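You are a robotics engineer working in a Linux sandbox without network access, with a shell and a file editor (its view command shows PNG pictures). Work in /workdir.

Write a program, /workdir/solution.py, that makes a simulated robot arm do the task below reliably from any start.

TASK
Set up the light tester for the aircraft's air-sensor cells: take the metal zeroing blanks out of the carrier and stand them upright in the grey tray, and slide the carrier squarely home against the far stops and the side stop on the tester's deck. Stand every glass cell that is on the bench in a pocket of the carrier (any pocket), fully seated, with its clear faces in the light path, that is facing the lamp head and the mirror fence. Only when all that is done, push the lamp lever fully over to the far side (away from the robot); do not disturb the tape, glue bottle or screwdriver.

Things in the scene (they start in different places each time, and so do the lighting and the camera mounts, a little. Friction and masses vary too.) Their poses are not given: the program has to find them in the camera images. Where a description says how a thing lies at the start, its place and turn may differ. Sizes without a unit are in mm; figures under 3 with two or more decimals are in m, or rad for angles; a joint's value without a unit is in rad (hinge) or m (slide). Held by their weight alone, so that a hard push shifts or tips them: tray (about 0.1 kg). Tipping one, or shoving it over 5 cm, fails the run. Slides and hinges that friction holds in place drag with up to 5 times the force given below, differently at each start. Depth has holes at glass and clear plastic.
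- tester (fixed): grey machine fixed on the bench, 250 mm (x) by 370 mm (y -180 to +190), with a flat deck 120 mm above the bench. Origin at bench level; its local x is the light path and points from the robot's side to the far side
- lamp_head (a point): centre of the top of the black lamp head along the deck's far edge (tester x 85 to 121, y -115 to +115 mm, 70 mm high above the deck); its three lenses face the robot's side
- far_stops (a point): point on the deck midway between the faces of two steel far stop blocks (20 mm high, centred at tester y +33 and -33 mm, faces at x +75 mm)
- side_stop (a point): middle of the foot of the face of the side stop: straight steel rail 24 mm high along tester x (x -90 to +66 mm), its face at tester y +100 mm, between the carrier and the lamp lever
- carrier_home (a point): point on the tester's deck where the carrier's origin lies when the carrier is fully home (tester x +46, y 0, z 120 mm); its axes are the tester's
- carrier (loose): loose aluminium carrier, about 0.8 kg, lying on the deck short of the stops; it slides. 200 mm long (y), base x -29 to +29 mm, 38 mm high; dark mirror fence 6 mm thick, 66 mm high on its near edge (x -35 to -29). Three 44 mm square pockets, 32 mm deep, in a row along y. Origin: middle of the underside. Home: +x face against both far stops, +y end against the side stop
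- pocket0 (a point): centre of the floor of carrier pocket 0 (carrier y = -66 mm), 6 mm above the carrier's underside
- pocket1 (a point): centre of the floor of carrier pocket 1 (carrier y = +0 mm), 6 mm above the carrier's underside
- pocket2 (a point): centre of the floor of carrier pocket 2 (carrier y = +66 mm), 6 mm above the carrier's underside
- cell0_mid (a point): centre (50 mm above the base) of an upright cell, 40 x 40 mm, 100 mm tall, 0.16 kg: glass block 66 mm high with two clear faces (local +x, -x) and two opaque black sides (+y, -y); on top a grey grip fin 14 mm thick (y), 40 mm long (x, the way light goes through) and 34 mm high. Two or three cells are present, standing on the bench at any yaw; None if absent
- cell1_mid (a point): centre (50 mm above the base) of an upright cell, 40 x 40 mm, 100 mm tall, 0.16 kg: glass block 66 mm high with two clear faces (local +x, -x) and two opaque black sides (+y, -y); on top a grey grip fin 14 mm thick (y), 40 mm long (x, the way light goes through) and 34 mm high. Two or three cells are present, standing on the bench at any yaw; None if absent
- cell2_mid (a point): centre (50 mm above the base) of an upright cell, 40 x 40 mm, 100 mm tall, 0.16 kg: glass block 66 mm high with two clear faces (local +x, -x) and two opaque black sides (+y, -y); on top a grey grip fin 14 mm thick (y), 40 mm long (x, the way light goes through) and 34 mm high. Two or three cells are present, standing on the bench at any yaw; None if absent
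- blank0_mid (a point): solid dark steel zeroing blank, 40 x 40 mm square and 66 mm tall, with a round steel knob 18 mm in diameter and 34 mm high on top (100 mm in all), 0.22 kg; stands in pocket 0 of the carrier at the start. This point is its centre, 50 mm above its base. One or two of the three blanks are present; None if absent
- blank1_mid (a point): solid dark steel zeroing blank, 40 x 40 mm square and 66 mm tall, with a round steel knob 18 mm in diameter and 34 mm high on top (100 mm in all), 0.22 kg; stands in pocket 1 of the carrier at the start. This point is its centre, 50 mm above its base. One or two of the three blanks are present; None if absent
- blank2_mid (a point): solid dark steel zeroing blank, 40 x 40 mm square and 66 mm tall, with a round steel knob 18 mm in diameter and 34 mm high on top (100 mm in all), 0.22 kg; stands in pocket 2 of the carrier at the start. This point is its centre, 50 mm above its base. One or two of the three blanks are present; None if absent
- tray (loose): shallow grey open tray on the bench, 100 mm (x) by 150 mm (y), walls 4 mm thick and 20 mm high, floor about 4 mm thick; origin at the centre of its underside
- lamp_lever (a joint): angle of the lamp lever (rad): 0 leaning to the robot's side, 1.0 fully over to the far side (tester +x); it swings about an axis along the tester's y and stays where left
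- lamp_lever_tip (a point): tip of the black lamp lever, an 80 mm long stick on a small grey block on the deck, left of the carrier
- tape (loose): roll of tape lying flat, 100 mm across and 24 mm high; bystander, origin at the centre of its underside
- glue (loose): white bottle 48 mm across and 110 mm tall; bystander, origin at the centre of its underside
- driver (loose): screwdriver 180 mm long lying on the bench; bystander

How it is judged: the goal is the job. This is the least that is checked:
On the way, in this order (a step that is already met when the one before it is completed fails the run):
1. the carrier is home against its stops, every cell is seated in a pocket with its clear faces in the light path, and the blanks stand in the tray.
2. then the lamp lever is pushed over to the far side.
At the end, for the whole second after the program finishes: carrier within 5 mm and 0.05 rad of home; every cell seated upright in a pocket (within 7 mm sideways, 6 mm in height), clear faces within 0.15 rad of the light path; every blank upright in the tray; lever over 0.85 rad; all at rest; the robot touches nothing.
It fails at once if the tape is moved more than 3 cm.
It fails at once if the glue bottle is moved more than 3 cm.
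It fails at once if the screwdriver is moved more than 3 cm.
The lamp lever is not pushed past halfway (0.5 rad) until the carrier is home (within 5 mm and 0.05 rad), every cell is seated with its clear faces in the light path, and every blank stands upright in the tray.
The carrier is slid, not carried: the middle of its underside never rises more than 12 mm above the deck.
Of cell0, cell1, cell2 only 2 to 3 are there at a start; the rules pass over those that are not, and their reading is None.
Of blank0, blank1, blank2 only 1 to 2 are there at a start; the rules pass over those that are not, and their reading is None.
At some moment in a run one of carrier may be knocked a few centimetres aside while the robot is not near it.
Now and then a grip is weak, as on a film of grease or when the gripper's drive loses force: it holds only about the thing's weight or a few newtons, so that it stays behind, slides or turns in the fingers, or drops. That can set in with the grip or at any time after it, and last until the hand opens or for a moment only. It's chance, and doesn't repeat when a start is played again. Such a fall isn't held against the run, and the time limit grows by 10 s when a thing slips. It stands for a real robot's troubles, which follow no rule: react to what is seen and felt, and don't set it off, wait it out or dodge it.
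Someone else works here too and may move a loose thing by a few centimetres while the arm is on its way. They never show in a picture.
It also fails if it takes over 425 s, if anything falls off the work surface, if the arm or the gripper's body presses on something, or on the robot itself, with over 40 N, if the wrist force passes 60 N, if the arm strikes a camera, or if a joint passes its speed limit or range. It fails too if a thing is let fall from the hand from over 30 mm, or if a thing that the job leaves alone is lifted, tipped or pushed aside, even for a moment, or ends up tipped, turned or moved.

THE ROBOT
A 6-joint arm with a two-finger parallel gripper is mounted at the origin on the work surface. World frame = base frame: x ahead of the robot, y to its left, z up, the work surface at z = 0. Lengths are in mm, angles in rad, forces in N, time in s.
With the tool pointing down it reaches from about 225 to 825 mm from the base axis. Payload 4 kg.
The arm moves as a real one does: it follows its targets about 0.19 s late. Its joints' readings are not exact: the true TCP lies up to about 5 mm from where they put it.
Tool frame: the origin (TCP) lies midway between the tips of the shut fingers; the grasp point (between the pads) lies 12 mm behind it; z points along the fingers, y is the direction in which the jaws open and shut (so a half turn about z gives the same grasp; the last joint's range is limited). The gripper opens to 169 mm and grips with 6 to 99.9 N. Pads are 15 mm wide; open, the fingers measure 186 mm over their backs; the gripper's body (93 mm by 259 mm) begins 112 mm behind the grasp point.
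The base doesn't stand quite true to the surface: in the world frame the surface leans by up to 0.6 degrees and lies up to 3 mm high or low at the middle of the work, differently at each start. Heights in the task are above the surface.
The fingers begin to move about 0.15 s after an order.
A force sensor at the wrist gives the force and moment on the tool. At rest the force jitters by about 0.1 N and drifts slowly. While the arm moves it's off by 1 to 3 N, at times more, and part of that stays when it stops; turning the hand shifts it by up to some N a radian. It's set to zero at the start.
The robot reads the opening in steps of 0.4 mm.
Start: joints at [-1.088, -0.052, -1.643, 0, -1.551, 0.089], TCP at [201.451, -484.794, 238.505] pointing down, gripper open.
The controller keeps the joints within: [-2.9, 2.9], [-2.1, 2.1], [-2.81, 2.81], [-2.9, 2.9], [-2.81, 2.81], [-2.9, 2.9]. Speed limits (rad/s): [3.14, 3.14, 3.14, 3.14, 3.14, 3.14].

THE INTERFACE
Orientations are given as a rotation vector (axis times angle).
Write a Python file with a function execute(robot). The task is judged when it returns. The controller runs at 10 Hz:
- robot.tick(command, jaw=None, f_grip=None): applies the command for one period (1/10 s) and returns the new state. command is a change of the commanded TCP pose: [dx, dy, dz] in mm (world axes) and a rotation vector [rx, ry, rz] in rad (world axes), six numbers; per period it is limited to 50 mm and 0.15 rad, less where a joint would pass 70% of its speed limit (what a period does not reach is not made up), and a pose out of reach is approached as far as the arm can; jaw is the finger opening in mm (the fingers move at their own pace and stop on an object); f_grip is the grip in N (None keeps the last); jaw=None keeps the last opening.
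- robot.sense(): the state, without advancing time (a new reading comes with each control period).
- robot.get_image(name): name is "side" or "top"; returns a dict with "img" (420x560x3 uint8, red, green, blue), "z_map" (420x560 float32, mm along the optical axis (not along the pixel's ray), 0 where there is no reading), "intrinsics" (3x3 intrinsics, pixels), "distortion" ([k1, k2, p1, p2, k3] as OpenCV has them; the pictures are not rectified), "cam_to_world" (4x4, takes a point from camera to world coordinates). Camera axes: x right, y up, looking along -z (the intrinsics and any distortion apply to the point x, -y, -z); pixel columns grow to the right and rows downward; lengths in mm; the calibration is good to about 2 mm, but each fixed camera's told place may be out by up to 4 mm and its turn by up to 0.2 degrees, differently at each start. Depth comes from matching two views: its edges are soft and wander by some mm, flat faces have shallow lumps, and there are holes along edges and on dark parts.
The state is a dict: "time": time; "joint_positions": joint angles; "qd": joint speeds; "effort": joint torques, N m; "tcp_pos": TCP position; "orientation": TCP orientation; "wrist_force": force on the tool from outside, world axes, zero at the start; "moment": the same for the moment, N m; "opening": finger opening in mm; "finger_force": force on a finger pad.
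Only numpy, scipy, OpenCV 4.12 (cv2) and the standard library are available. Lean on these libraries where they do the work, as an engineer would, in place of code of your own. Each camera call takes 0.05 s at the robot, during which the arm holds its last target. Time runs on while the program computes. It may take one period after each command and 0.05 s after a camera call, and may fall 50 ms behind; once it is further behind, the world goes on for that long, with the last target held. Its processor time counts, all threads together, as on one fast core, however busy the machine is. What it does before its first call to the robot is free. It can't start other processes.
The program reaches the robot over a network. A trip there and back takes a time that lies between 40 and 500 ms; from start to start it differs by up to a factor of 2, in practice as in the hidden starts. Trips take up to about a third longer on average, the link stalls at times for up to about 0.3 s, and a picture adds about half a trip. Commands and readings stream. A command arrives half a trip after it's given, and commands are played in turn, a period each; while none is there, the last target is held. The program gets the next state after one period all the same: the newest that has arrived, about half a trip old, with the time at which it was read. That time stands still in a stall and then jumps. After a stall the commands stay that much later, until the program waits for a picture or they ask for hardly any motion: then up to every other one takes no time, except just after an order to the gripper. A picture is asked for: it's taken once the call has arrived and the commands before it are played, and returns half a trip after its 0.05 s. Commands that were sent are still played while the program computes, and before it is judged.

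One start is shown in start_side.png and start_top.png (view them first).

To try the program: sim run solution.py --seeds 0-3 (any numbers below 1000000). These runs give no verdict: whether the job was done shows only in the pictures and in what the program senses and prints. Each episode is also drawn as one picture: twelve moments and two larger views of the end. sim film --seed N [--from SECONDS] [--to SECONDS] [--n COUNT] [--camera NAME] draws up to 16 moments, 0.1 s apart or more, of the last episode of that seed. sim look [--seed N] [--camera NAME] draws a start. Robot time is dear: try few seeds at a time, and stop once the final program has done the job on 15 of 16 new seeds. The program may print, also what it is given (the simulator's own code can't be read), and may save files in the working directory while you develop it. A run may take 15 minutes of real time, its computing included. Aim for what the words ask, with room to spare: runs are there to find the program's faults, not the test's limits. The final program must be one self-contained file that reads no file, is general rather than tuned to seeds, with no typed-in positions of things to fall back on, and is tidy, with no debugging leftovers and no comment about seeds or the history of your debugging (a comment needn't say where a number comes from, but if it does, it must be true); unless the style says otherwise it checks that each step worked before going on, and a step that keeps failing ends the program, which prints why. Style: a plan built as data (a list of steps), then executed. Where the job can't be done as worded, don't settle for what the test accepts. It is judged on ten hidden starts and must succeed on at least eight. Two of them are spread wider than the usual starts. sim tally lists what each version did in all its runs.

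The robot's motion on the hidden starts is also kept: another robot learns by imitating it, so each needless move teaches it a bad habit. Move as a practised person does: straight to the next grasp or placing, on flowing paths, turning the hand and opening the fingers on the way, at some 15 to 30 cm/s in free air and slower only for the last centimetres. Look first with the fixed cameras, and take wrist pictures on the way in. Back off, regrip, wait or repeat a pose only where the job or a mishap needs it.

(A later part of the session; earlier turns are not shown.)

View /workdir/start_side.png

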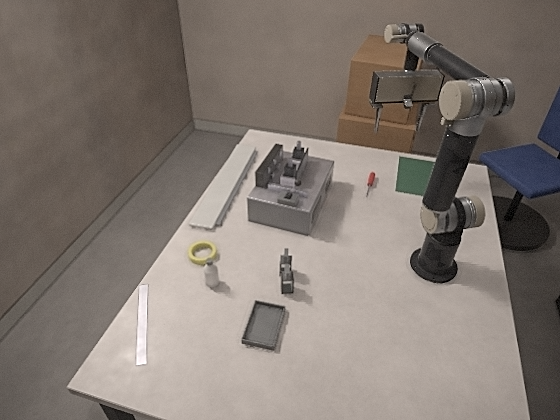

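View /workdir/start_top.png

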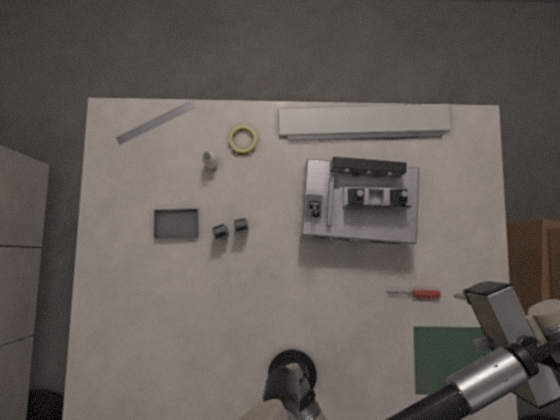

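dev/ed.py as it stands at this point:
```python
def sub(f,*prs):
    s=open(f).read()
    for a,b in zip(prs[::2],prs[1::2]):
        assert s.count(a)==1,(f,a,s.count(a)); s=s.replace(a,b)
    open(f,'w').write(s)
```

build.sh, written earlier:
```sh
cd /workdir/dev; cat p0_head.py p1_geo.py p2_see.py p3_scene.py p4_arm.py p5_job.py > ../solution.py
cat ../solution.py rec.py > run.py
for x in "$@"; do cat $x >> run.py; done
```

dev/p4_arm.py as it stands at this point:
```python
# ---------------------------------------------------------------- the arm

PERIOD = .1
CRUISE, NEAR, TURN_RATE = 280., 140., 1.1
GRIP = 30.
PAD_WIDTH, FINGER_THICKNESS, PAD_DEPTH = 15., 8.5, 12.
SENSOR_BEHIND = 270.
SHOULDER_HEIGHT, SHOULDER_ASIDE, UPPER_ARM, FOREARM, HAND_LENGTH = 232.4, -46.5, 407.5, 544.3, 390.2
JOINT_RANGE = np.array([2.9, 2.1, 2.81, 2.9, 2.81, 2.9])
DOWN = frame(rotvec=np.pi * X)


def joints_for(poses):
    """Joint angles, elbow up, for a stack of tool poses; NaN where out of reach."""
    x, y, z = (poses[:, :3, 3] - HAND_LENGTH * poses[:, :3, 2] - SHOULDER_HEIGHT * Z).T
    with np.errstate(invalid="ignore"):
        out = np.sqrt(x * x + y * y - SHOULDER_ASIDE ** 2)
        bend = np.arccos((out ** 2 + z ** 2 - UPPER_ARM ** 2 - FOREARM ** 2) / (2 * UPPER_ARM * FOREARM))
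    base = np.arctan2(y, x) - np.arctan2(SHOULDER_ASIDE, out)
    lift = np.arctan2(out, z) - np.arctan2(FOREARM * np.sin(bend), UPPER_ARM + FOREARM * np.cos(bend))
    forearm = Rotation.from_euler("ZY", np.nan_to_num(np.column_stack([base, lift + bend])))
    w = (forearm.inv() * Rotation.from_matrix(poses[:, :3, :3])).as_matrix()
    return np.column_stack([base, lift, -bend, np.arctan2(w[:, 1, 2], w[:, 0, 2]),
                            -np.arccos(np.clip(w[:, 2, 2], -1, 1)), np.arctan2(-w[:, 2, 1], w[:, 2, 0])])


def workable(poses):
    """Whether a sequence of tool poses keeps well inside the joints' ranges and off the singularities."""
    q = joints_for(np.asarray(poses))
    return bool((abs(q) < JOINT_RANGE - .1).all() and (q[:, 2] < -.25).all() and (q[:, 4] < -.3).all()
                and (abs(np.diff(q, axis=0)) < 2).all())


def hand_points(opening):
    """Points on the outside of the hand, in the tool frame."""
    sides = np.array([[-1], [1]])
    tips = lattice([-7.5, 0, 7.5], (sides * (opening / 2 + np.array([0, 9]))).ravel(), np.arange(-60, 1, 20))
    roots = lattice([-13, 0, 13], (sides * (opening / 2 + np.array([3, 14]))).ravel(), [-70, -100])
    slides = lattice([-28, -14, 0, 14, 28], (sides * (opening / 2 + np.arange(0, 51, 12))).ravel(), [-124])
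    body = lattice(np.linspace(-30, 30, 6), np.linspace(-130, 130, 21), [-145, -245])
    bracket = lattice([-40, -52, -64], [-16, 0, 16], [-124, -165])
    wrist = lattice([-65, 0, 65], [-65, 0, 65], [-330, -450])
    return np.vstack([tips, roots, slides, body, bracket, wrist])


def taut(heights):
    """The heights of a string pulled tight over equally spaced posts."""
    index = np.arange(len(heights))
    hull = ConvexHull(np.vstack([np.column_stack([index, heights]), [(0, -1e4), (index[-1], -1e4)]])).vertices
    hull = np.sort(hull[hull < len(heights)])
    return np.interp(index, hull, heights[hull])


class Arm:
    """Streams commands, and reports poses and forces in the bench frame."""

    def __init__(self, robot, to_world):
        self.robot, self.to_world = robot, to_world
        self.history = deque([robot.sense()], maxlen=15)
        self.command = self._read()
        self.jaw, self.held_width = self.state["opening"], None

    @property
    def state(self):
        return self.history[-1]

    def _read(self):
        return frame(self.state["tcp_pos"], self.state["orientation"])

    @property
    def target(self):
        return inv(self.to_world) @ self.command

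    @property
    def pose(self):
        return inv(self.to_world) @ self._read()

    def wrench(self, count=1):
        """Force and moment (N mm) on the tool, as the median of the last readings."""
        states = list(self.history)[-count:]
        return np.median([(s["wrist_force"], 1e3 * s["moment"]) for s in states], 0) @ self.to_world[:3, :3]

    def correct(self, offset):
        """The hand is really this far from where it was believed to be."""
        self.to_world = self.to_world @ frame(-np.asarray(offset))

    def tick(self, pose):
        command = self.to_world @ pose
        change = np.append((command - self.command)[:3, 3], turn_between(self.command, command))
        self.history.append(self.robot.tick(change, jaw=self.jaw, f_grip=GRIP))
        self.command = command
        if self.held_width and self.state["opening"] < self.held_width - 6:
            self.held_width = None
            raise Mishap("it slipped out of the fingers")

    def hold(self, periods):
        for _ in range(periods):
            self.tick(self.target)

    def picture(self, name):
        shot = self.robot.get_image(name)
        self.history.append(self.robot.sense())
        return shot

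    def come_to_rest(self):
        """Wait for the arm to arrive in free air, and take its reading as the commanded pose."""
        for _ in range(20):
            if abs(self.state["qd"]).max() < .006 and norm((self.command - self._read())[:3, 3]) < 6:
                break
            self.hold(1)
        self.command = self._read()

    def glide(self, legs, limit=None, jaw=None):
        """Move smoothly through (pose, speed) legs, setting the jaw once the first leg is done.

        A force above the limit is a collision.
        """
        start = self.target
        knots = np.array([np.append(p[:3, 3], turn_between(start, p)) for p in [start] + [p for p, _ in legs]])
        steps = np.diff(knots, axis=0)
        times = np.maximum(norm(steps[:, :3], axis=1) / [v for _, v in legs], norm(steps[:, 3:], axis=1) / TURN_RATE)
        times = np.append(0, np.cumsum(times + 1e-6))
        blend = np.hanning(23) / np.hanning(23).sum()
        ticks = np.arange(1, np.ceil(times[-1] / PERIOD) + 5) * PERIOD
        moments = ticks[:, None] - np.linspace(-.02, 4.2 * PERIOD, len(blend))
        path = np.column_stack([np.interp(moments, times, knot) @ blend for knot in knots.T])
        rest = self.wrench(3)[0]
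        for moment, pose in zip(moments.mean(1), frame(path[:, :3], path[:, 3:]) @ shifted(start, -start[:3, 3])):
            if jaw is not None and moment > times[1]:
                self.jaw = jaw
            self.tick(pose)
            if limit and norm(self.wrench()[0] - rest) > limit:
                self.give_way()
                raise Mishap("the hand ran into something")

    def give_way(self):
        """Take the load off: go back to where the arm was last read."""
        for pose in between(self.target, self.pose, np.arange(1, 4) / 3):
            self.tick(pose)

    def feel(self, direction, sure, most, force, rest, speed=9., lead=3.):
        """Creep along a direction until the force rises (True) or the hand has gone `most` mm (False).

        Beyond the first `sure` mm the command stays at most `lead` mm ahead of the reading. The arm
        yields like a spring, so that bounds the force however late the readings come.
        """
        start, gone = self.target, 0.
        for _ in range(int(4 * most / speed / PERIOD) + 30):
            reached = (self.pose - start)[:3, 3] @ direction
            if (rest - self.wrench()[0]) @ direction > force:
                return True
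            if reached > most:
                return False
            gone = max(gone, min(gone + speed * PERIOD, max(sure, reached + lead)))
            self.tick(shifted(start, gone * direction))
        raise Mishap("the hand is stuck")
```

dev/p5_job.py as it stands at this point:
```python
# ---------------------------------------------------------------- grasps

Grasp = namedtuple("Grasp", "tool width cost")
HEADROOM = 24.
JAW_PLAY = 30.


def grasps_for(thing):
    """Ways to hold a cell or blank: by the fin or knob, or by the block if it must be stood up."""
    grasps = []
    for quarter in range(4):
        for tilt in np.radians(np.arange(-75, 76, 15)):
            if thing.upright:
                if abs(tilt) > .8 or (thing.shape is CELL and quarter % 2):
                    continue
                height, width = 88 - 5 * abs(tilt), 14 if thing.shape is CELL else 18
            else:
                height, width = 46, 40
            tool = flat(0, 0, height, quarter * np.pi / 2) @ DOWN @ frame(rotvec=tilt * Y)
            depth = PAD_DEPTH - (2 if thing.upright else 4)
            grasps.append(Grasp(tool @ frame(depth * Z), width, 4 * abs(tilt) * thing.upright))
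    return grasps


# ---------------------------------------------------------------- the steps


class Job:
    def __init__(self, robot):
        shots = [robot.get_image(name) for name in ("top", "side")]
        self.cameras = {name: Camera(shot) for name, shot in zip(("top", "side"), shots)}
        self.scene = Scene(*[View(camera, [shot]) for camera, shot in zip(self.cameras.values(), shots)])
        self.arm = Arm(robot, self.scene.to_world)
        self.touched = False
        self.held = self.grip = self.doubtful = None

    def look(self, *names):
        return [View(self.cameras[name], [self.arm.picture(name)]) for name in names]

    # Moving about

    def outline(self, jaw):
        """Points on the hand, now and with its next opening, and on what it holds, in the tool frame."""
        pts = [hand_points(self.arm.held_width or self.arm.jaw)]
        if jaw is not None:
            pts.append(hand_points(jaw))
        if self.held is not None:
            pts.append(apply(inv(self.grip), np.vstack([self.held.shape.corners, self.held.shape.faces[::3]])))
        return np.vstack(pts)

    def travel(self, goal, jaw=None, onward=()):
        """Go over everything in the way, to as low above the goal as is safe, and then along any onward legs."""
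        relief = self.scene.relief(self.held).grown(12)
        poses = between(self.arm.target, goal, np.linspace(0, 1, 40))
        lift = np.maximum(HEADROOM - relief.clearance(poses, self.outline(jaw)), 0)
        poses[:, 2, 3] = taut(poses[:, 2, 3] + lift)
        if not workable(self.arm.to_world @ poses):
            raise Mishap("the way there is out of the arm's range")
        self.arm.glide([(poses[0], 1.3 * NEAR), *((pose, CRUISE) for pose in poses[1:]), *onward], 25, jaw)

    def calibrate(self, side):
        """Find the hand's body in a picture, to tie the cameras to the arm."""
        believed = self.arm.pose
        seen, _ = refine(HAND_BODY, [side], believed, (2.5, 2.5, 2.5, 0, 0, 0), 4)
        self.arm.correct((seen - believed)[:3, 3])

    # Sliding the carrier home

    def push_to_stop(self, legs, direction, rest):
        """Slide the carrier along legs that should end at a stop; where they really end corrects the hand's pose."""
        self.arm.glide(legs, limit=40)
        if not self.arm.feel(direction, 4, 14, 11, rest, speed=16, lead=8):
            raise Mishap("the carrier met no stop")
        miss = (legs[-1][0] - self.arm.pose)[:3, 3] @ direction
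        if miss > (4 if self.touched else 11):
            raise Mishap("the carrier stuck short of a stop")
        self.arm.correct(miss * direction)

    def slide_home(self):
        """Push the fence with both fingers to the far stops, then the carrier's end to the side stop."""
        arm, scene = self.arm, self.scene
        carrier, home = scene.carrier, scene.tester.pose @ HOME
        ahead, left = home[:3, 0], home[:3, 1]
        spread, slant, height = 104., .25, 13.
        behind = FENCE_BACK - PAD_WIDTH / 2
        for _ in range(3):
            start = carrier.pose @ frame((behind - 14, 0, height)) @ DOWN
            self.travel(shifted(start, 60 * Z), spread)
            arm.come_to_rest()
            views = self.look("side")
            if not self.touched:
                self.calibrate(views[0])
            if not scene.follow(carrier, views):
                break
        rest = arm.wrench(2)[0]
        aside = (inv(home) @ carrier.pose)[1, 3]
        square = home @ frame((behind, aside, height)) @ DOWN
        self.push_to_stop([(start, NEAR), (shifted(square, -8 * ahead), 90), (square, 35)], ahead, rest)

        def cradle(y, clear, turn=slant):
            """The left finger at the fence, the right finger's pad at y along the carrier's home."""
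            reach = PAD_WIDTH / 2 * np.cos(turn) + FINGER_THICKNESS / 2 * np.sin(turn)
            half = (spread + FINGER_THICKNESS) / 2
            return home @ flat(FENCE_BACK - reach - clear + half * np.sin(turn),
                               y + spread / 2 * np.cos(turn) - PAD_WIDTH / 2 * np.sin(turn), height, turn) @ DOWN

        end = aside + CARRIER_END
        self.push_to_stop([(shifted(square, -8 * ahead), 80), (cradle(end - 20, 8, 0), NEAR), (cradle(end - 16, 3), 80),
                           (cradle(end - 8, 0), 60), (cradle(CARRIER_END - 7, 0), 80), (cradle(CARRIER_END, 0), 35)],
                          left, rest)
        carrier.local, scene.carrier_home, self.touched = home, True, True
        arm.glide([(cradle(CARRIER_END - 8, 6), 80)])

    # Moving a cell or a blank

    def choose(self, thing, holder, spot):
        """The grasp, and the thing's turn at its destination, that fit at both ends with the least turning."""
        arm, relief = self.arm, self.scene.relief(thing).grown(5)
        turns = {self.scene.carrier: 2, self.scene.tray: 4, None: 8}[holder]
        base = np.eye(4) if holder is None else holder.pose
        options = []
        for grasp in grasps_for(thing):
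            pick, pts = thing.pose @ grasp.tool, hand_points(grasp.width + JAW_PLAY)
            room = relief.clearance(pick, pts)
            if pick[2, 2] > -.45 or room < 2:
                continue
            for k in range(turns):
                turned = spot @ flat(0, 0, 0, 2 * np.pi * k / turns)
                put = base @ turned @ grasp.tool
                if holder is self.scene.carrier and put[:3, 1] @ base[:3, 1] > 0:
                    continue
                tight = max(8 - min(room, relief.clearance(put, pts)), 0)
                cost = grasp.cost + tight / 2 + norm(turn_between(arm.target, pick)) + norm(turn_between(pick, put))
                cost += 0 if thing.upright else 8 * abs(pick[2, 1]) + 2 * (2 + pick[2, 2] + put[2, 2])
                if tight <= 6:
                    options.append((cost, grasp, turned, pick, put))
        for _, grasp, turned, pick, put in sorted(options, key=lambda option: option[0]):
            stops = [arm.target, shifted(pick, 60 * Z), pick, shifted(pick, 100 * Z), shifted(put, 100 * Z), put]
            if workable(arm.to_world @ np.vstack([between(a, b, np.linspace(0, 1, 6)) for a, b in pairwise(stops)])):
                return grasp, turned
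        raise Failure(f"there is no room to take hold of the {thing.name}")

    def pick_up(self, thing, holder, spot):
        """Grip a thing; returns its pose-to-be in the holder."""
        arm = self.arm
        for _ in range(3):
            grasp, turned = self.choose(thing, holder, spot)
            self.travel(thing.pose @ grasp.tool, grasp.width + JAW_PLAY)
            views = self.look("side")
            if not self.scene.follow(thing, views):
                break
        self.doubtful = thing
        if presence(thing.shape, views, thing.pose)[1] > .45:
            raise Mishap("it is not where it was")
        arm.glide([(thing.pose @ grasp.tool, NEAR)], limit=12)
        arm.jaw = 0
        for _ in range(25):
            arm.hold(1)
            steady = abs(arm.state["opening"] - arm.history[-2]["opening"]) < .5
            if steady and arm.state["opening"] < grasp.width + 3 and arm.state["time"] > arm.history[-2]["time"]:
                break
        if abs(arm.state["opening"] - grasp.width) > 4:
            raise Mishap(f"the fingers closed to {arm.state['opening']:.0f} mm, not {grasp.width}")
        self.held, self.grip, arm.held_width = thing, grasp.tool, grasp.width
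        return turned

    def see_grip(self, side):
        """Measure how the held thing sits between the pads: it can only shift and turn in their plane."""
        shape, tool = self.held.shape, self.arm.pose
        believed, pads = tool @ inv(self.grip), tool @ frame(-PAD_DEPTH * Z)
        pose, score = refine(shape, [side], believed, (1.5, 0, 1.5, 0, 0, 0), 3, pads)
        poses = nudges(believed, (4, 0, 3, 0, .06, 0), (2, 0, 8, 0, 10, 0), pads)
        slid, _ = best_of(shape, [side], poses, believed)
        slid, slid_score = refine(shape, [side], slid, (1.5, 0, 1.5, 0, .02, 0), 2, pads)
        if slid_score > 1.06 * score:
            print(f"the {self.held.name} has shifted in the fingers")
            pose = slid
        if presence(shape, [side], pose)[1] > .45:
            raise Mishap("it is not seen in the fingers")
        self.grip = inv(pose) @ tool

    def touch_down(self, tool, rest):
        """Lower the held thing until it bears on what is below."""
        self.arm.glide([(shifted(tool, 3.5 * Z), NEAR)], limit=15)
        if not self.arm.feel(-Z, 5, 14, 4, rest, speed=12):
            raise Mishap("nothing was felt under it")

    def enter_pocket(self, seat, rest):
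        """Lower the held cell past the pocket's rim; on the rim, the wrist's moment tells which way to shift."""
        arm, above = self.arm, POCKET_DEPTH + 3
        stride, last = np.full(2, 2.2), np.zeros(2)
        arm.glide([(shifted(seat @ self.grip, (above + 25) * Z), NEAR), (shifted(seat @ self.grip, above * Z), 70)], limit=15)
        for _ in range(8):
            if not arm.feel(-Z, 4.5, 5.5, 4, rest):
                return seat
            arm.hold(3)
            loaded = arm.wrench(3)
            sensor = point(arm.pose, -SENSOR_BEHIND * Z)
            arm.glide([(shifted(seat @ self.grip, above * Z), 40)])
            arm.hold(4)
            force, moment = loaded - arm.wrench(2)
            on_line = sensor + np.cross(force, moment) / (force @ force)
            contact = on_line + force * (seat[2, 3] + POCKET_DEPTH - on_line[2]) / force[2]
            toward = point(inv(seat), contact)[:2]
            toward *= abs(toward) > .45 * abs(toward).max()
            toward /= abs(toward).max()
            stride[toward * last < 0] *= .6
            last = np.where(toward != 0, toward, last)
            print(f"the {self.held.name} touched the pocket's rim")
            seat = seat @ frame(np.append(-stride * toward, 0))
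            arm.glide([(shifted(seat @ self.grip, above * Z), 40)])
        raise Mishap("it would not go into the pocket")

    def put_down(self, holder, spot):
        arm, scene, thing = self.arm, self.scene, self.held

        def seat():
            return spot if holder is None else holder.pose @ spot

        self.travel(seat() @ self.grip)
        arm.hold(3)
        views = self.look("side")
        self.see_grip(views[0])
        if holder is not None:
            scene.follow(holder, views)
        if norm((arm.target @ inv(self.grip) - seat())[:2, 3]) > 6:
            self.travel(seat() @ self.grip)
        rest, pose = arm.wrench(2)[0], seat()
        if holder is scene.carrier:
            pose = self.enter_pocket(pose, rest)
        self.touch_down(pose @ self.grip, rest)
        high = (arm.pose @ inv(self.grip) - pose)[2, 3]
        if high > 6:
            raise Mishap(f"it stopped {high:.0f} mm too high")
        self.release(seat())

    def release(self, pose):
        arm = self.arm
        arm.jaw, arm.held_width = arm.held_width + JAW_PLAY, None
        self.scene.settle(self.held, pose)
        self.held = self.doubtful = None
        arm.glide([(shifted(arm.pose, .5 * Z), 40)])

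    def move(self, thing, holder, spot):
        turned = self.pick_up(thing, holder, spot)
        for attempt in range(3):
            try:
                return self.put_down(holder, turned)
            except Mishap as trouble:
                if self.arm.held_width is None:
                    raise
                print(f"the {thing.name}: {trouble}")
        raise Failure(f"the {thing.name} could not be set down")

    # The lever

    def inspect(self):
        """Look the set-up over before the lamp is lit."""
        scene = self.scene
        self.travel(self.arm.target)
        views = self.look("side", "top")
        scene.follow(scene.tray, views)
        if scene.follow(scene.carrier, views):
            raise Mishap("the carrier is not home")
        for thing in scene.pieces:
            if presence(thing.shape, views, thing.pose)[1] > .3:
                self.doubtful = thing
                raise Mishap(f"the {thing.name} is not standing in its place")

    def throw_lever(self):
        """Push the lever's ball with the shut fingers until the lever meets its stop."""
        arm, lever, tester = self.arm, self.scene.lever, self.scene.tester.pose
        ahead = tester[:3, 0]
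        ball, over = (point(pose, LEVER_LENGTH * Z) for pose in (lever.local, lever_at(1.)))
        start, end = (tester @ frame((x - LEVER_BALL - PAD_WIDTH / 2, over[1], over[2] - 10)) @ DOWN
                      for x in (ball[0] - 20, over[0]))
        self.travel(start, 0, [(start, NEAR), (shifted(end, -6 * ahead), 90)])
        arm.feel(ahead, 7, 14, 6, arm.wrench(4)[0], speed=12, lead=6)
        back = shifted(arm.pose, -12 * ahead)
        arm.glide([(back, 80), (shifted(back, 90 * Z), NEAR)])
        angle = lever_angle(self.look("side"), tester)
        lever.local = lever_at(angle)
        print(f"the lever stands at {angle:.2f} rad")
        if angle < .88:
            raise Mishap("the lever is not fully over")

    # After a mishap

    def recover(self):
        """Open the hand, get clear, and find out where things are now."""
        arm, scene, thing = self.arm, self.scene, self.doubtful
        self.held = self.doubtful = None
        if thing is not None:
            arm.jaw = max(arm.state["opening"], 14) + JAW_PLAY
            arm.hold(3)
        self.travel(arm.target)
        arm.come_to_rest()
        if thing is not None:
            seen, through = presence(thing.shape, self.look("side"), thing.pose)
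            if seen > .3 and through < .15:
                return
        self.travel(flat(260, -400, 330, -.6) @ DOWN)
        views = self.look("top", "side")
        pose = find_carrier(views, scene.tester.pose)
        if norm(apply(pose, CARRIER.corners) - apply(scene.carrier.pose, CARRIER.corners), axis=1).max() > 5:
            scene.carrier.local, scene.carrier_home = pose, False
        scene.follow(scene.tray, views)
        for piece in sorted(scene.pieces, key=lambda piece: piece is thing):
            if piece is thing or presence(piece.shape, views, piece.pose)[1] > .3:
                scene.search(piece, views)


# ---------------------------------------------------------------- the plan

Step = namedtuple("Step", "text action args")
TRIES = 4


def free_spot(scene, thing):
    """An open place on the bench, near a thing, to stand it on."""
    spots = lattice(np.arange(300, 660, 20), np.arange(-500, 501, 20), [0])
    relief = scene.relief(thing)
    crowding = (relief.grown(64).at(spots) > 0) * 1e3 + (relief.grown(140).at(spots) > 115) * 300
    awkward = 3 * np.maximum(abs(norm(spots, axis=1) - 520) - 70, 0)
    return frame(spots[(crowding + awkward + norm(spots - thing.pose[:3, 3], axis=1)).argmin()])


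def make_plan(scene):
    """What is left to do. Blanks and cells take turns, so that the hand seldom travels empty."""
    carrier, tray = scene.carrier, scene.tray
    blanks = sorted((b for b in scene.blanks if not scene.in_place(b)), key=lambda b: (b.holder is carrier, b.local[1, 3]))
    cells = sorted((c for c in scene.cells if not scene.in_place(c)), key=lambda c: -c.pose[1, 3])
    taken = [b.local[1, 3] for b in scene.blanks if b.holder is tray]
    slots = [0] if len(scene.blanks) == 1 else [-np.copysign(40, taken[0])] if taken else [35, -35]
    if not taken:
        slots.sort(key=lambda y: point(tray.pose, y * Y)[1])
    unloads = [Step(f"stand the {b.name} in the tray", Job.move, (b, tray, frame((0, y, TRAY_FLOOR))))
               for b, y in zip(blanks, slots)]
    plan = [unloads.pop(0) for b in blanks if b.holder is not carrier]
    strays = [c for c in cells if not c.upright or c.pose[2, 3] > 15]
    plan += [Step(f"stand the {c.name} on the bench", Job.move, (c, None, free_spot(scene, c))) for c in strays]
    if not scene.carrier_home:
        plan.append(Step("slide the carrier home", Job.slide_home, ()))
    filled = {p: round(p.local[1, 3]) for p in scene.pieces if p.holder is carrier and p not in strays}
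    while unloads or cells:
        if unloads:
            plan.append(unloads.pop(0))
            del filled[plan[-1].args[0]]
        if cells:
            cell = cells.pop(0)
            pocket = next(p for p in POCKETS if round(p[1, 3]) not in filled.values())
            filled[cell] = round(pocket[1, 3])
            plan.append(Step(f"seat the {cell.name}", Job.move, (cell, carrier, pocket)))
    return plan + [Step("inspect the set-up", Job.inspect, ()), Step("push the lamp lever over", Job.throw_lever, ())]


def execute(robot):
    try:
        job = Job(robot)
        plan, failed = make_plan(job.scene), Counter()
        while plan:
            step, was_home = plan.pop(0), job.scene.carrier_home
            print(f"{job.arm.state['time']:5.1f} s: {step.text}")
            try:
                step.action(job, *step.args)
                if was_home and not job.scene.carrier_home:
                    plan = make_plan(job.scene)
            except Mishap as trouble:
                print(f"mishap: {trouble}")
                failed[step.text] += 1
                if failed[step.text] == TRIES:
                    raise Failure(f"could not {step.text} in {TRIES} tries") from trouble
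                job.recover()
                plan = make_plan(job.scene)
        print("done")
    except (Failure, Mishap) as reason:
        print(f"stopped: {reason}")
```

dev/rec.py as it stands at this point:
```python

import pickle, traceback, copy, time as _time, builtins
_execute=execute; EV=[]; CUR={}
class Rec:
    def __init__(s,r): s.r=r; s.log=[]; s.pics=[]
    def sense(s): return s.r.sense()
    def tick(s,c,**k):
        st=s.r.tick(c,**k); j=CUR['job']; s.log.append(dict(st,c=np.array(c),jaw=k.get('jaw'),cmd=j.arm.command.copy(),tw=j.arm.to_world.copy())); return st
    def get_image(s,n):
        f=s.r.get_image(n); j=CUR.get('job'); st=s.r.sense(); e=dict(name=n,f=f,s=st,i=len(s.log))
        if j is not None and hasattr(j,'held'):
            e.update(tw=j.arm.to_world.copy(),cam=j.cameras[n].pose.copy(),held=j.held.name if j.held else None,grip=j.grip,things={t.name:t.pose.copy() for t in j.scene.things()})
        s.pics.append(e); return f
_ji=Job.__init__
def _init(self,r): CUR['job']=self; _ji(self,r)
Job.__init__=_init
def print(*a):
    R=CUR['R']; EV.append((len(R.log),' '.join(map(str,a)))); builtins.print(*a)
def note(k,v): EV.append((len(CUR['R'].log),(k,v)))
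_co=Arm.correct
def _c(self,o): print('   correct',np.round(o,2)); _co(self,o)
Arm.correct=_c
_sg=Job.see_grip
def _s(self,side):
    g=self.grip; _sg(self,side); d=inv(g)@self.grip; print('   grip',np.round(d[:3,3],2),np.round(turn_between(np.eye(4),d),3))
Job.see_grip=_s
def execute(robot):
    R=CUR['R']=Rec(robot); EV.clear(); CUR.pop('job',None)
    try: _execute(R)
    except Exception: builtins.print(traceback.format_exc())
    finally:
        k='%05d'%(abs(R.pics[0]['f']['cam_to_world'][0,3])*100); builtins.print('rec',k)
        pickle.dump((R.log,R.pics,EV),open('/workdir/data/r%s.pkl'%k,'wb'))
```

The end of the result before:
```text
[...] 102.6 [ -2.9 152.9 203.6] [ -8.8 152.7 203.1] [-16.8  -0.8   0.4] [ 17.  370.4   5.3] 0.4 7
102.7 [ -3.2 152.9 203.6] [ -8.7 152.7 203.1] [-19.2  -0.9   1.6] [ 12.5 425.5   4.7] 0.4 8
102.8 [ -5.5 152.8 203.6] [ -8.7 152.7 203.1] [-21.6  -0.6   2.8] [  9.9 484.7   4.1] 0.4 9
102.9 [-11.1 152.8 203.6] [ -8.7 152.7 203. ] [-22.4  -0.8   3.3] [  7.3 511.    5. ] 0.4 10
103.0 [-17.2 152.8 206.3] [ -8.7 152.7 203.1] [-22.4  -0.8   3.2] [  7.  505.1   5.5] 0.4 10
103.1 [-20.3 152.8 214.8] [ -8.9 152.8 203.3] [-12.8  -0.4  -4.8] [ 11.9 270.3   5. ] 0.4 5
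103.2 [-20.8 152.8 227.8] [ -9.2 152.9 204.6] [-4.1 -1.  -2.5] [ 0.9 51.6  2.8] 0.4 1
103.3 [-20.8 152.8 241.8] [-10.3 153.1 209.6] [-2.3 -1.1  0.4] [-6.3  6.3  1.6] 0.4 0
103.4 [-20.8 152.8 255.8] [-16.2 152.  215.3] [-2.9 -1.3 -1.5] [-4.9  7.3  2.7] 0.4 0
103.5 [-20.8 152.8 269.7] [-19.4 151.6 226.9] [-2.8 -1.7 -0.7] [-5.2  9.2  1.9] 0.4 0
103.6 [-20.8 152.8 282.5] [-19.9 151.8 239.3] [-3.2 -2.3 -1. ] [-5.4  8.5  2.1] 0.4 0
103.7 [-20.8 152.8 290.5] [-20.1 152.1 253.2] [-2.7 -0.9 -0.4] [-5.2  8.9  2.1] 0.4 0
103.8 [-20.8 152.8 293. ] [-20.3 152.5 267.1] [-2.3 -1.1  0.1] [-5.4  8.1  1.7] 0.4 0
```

```bash
cd /workdir/dev; python3 - <<'E'
from ed import sub
sub('p4_arm.py','GRIP = 30.','GRIP, HARD_GRIP = 30., 90.',
'''self.jaw, self.held_width = self.state["opening"], None
''','''self.jaw, self.squeeze, self.held_width = self.state["opening"], GRIP, None
        self.step = np.zeros(6)
''',
'''        change = np.append((command - self.command)[:3, 3], turn_between(self.command, command))
        self.history.append(self.robot.tick(change, jaw=self.jaw, f_grip=GRIP))
        self.command = command
        if self.held_width and self.state["opening"] < self.held_width - 6:
            self.held_width = None
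            raise Mishap("it slipped out of the fingers")
''','''        self.step = np.append((command - self.command)[:3, 3], turn_between(self.command, command))
        self.history.append(self.robot.tick(self.step, jaw=self.jaw, f_grip=self.squeeze))
        self.command = command
        if self.held_width is None:
            self.squeeze = GRIP
        elif self.state["opening"] < self.held_width - 6:
            self.held_width = None
            self.brake()
            raise Mishap("it slipped out of the fingers")
        elif self.state["finger_force"] < .6 * GRIP:
            self.squeeze = HARD_GRIP

    def brake(self):
        for _ in range(3):
            half, pose = self.step / 2, self.target
            self.tick(frame(pose[:3, 3] + half[:3], half[3:]) @ shifted(pose, -pose[:3, 3]))
''')
sub('p5_job.py','''        poses[:, 2, 3] = taut(''','''        if self.held is not None and norm((poses[-1] - poses[0])[:2, 3]) > 80:
            lift[0] = max(lift[0], 60)
        poses[:, 2, 3] = taut(''',
'''        if slid_score > 1.06 * score:
            print(f"the {self.held.name} has shifted in the fingers")
            pose = slid
        if presence''','''        slip = inv(pads) @ slid @ inv(believed) @ pads
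        if slid_score > 1.04 * score and (abs(slip[2, 3]) > 5.5 or abs(slip[0, 2]) > .05):
            print(f"the {self.held.name} has shifted in the fingers")
            pose = slid
        elif aim:
            pose = shifted(believed, tool[:3, 0] * ((pose - believed)[:3, 3] @ tool[:3, 0]))
        else:
            pose = believed
        if presence''','def see_grip(self, side):','def see_grip(self, side, aim):',
'''it can only shift and turn in their plane."""''','''it can only shift and turn in their plane.

        A clear slip is always taken over; the small offset across the pads only when aiming for a pocket.
        """''',
'''        self.see_grip(views[0])
        if holder is not None:
            scene.follow(holder, views)
''','''        self.see_grip(views[0], aim=holder is scene.carrier)
        if holder is not None and scene.follow(holder, views):
            holder.local, _ = refine(holder.shape, views + self.look("top"), holder.pose, planar(1.5, .012))
''')
sub('rec.py','def _s(self,side):','def _s(self,side,aim):','_sg(self,side)','_sg(self,side,aim)')
E
sh build.sh probe.py; cd ..; sim run dev/run.py --seeds 1-4
```

```text
seed 1: ran (158.54 s, 0.77 s of it while the program computed)
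  peaks (forces smoothed over 0.04 s; joint_speed as a share of its limit): {'wrist_N': 29.82, 'joint_speed': 0.25}; upsets: ['carrier knocked at 39.9 s']
  printed:
      1.3 s: slide the carrier home
       correct [-5.    5.32 -3.25]
       correct [3.39 0.61 0.  ]
       correct [-0.56  3.09  0.  ]
     10.3 s: stand the blank 0 in the tray
    the carrier has been moved by 4 mm
       grip [ 0. -0.  0.] [ 0. -0.  0.]
     21.5 s: slide the carrier home
       correct [-0.09 -0.02 -0.  ]
       correct [ 0.08 -0.42 -0.  ]
     31.5 s: seat the cell 1
       grip [-2.9  0.  -0. ] [ 0.  0. -0.]
    the carrier has been moved by 47 mm
    the cell 1 touched the pocket's rim
    the cell 1 touched the pocket's rim
    the cell 1 touched the pocket's rim
    the cell 1 touched the pocket's rim
       TRUE offset at first aim x 0.23 y -1.76 shift [-0.5 -0.2]
     65.7 s: slide the carrier home
       correct [0.13 0.02 0.  ]
       correct [-0.05  0.29  0.  ]
     74.2 s: seat the cell 2
       grip [-2.45  0.   -0.  ] [0. 0. 0.]
       TRUE offset at first aim x 1.02 y 0.86 shift [0. 0.]
     93.5 s: seat the cell 0
    the cell 0 has shifted in the fingers
       grip [ 8.15 -0.   -3.4 ] [ 0.    -0.054 -0.   ]
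    the cell 0 touched the pocket's rim
    the cell 0 touched the pocket's rim
    the cell 0 touched the pocket's rim
    the cell 0: the hand is stuck
    the cell 0: the hand ran into something
    the cell 0 has shifted in the fingers
       grip [7.85 0.   0.2 ] [-0.    -0.071  0.   ]
    the cell 0 touched the pocket's rim
    the cell 0 touched the pocket's rim
    the cell 0 touched the pocket's rim
    the cell 0 touched the pocket's rim
    the cell 0 touched the pocket's rim
    the cell 0 touched the pocket's rim
    the cell 0 touched the pocket's rim
       TRUE offset at first aim x 14.11 y 1.69 shift [-14.6  -0.9]
    the cell 0: it stopped 25 mm too high
    stopped: the cell 0 could not be set down
    rec 36579
seed 2: ran (25.85 s, 0.52 s of it while the program computed)
  peaks (forces smoothed over 0.04 s; joint_speed as a share of its limit): {'wrist_N': 40.58, 'joint_speed': 0.22}; upsets: ['cell0 was moved 19 mm at 23.1 s']
  printed:
      1.0 s: slide the carrier home
       correct [ 7.33 -2.75 -6.07]
       correct [-0.01  0.   -0.  ]
       correct [1.61 9.95 0.  ]
      9.6 s: stand the blank 0 in the tray
    mishap: it slipped out of the fingers
     15.0 s: stand the blank 0 in the tray
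    the blank 0 has shifted in the fingers
       grip [ 4.49 -0.   10.34] [-0.     0.039 -0.   ]
    the blank 0: it stopped 12 mm too high
    the blank 0: the hand ran into something
    the blank 0: the hand ran into something
    stopped: the blank 0 could not be set down
    rec 36173
seed 3: ran (86.84 s, 0.76 s of it while the program computed)
  peaks (forces smoothed over 0.04 s; joint_speed as a share of its limit): {'wrist_N': 29.39, 'joint_speed': 0.53}; upsets: ['cell0 was moved 25 mm at 16.4 s', 'carrier knocked at 48.0 s']
  printed:
      0.9 s: slide the carrier home
       correct [0.   3.   4.25]
       correct [0.59 0.02 0.  ]
       correct [-0.03  1.1   0.  ]
     10.1 s: stand the blank 0 in the tray
    the carrier has been moved by 4 mm
       grip [0. 0. 0.] [ 0. -0.  0.]
     19.8 s: slide the carrier home
       correct [-0.03 -0.   -0.  ]
       correct [ 0.02 -0.49 -0.  ]
     28.4 s: seat the cell 2
       grip [ 2.9  0.  -0. ] [-0. -0. -0.]
       TRUE offset at first aim x 0.54 y 1.61 shift [0. 0.]
     46.2 s: seat the cell 1
    the cell 1 has been moved by 24 mm
       grip [-0.64  0.   -0.  ] [ 0. -0. -0.]
    the carrier has been moved by 38 mm
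       TRUE offset at first aim x 0.14 y -0.20 shift [-0.  0.]
     65.7 s: slide the carrier home
       correct [-0.04 -0.   -0.  ]
       correct [ 0.   -0.02 -0.  ]
     73.4 s: seat the cell 0
    the cell 0 has shifted in the fingers
       grip [-9.54  0.    7.39] [ 0.    -0.427 -0.   ]
    the cell 0: the hand ran into something
    the cell 0 has shifted in the fingers
    the cell 0: it is not seen in the fingers
    the cell 0 has shifted in the fingers
    the cell 0: it is not seen in the fingers
    stopped: the cell 0 could not be set down
    rec 36382
seed 4: ran (63.51 s, 0.89 s of it while the program computed)
  peaks (forces smoothed over 0.04 s; joint_speed as a share of its limit): {'wrist_N': 25.72, 'joint_speed': 0.39}
  printed:
      1.1 s: slide the carrier home
       correct [ 1.75 -4.82 -0.25]
       correct [-4.    0.68 -0.  ]
       correct [1.24 7.31 0.  ]
     10.3 s: stand the blank 2 in the tray
       grip [ 0. -0.  0.] [-0. -0.  0.]
     19.2 s: seat the cell 1
       grip [-0.5 -0.   0. ] [-0.  0. -0.]
       TRUE offset at first aim x -1.11 y 0.28 shift [0. 0.]
     36.9 s: seat the cell 0
       grip [-1.65  0.    0.  ] [ 0. -0.  0.]
       TRUE offset at first aim x -0.26 y 1.39 shift [-0.  0.]
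     55.3 s: inspect the set-up
     56.9 s: push the lamp lever over
    the lever stands at 1.02 rad
    done
    rec 36318
seed 1 drawn, picture: /workdir/pics/film_20_1.png
seed 2 drawn, picture: /workdir/pics/film_20_2.png
seed 3 drawn, picture: /workdir/pics/film_20_3.png
seed 4 drawn, picture: /workdir/pics/film_20_4.png
4 run
```

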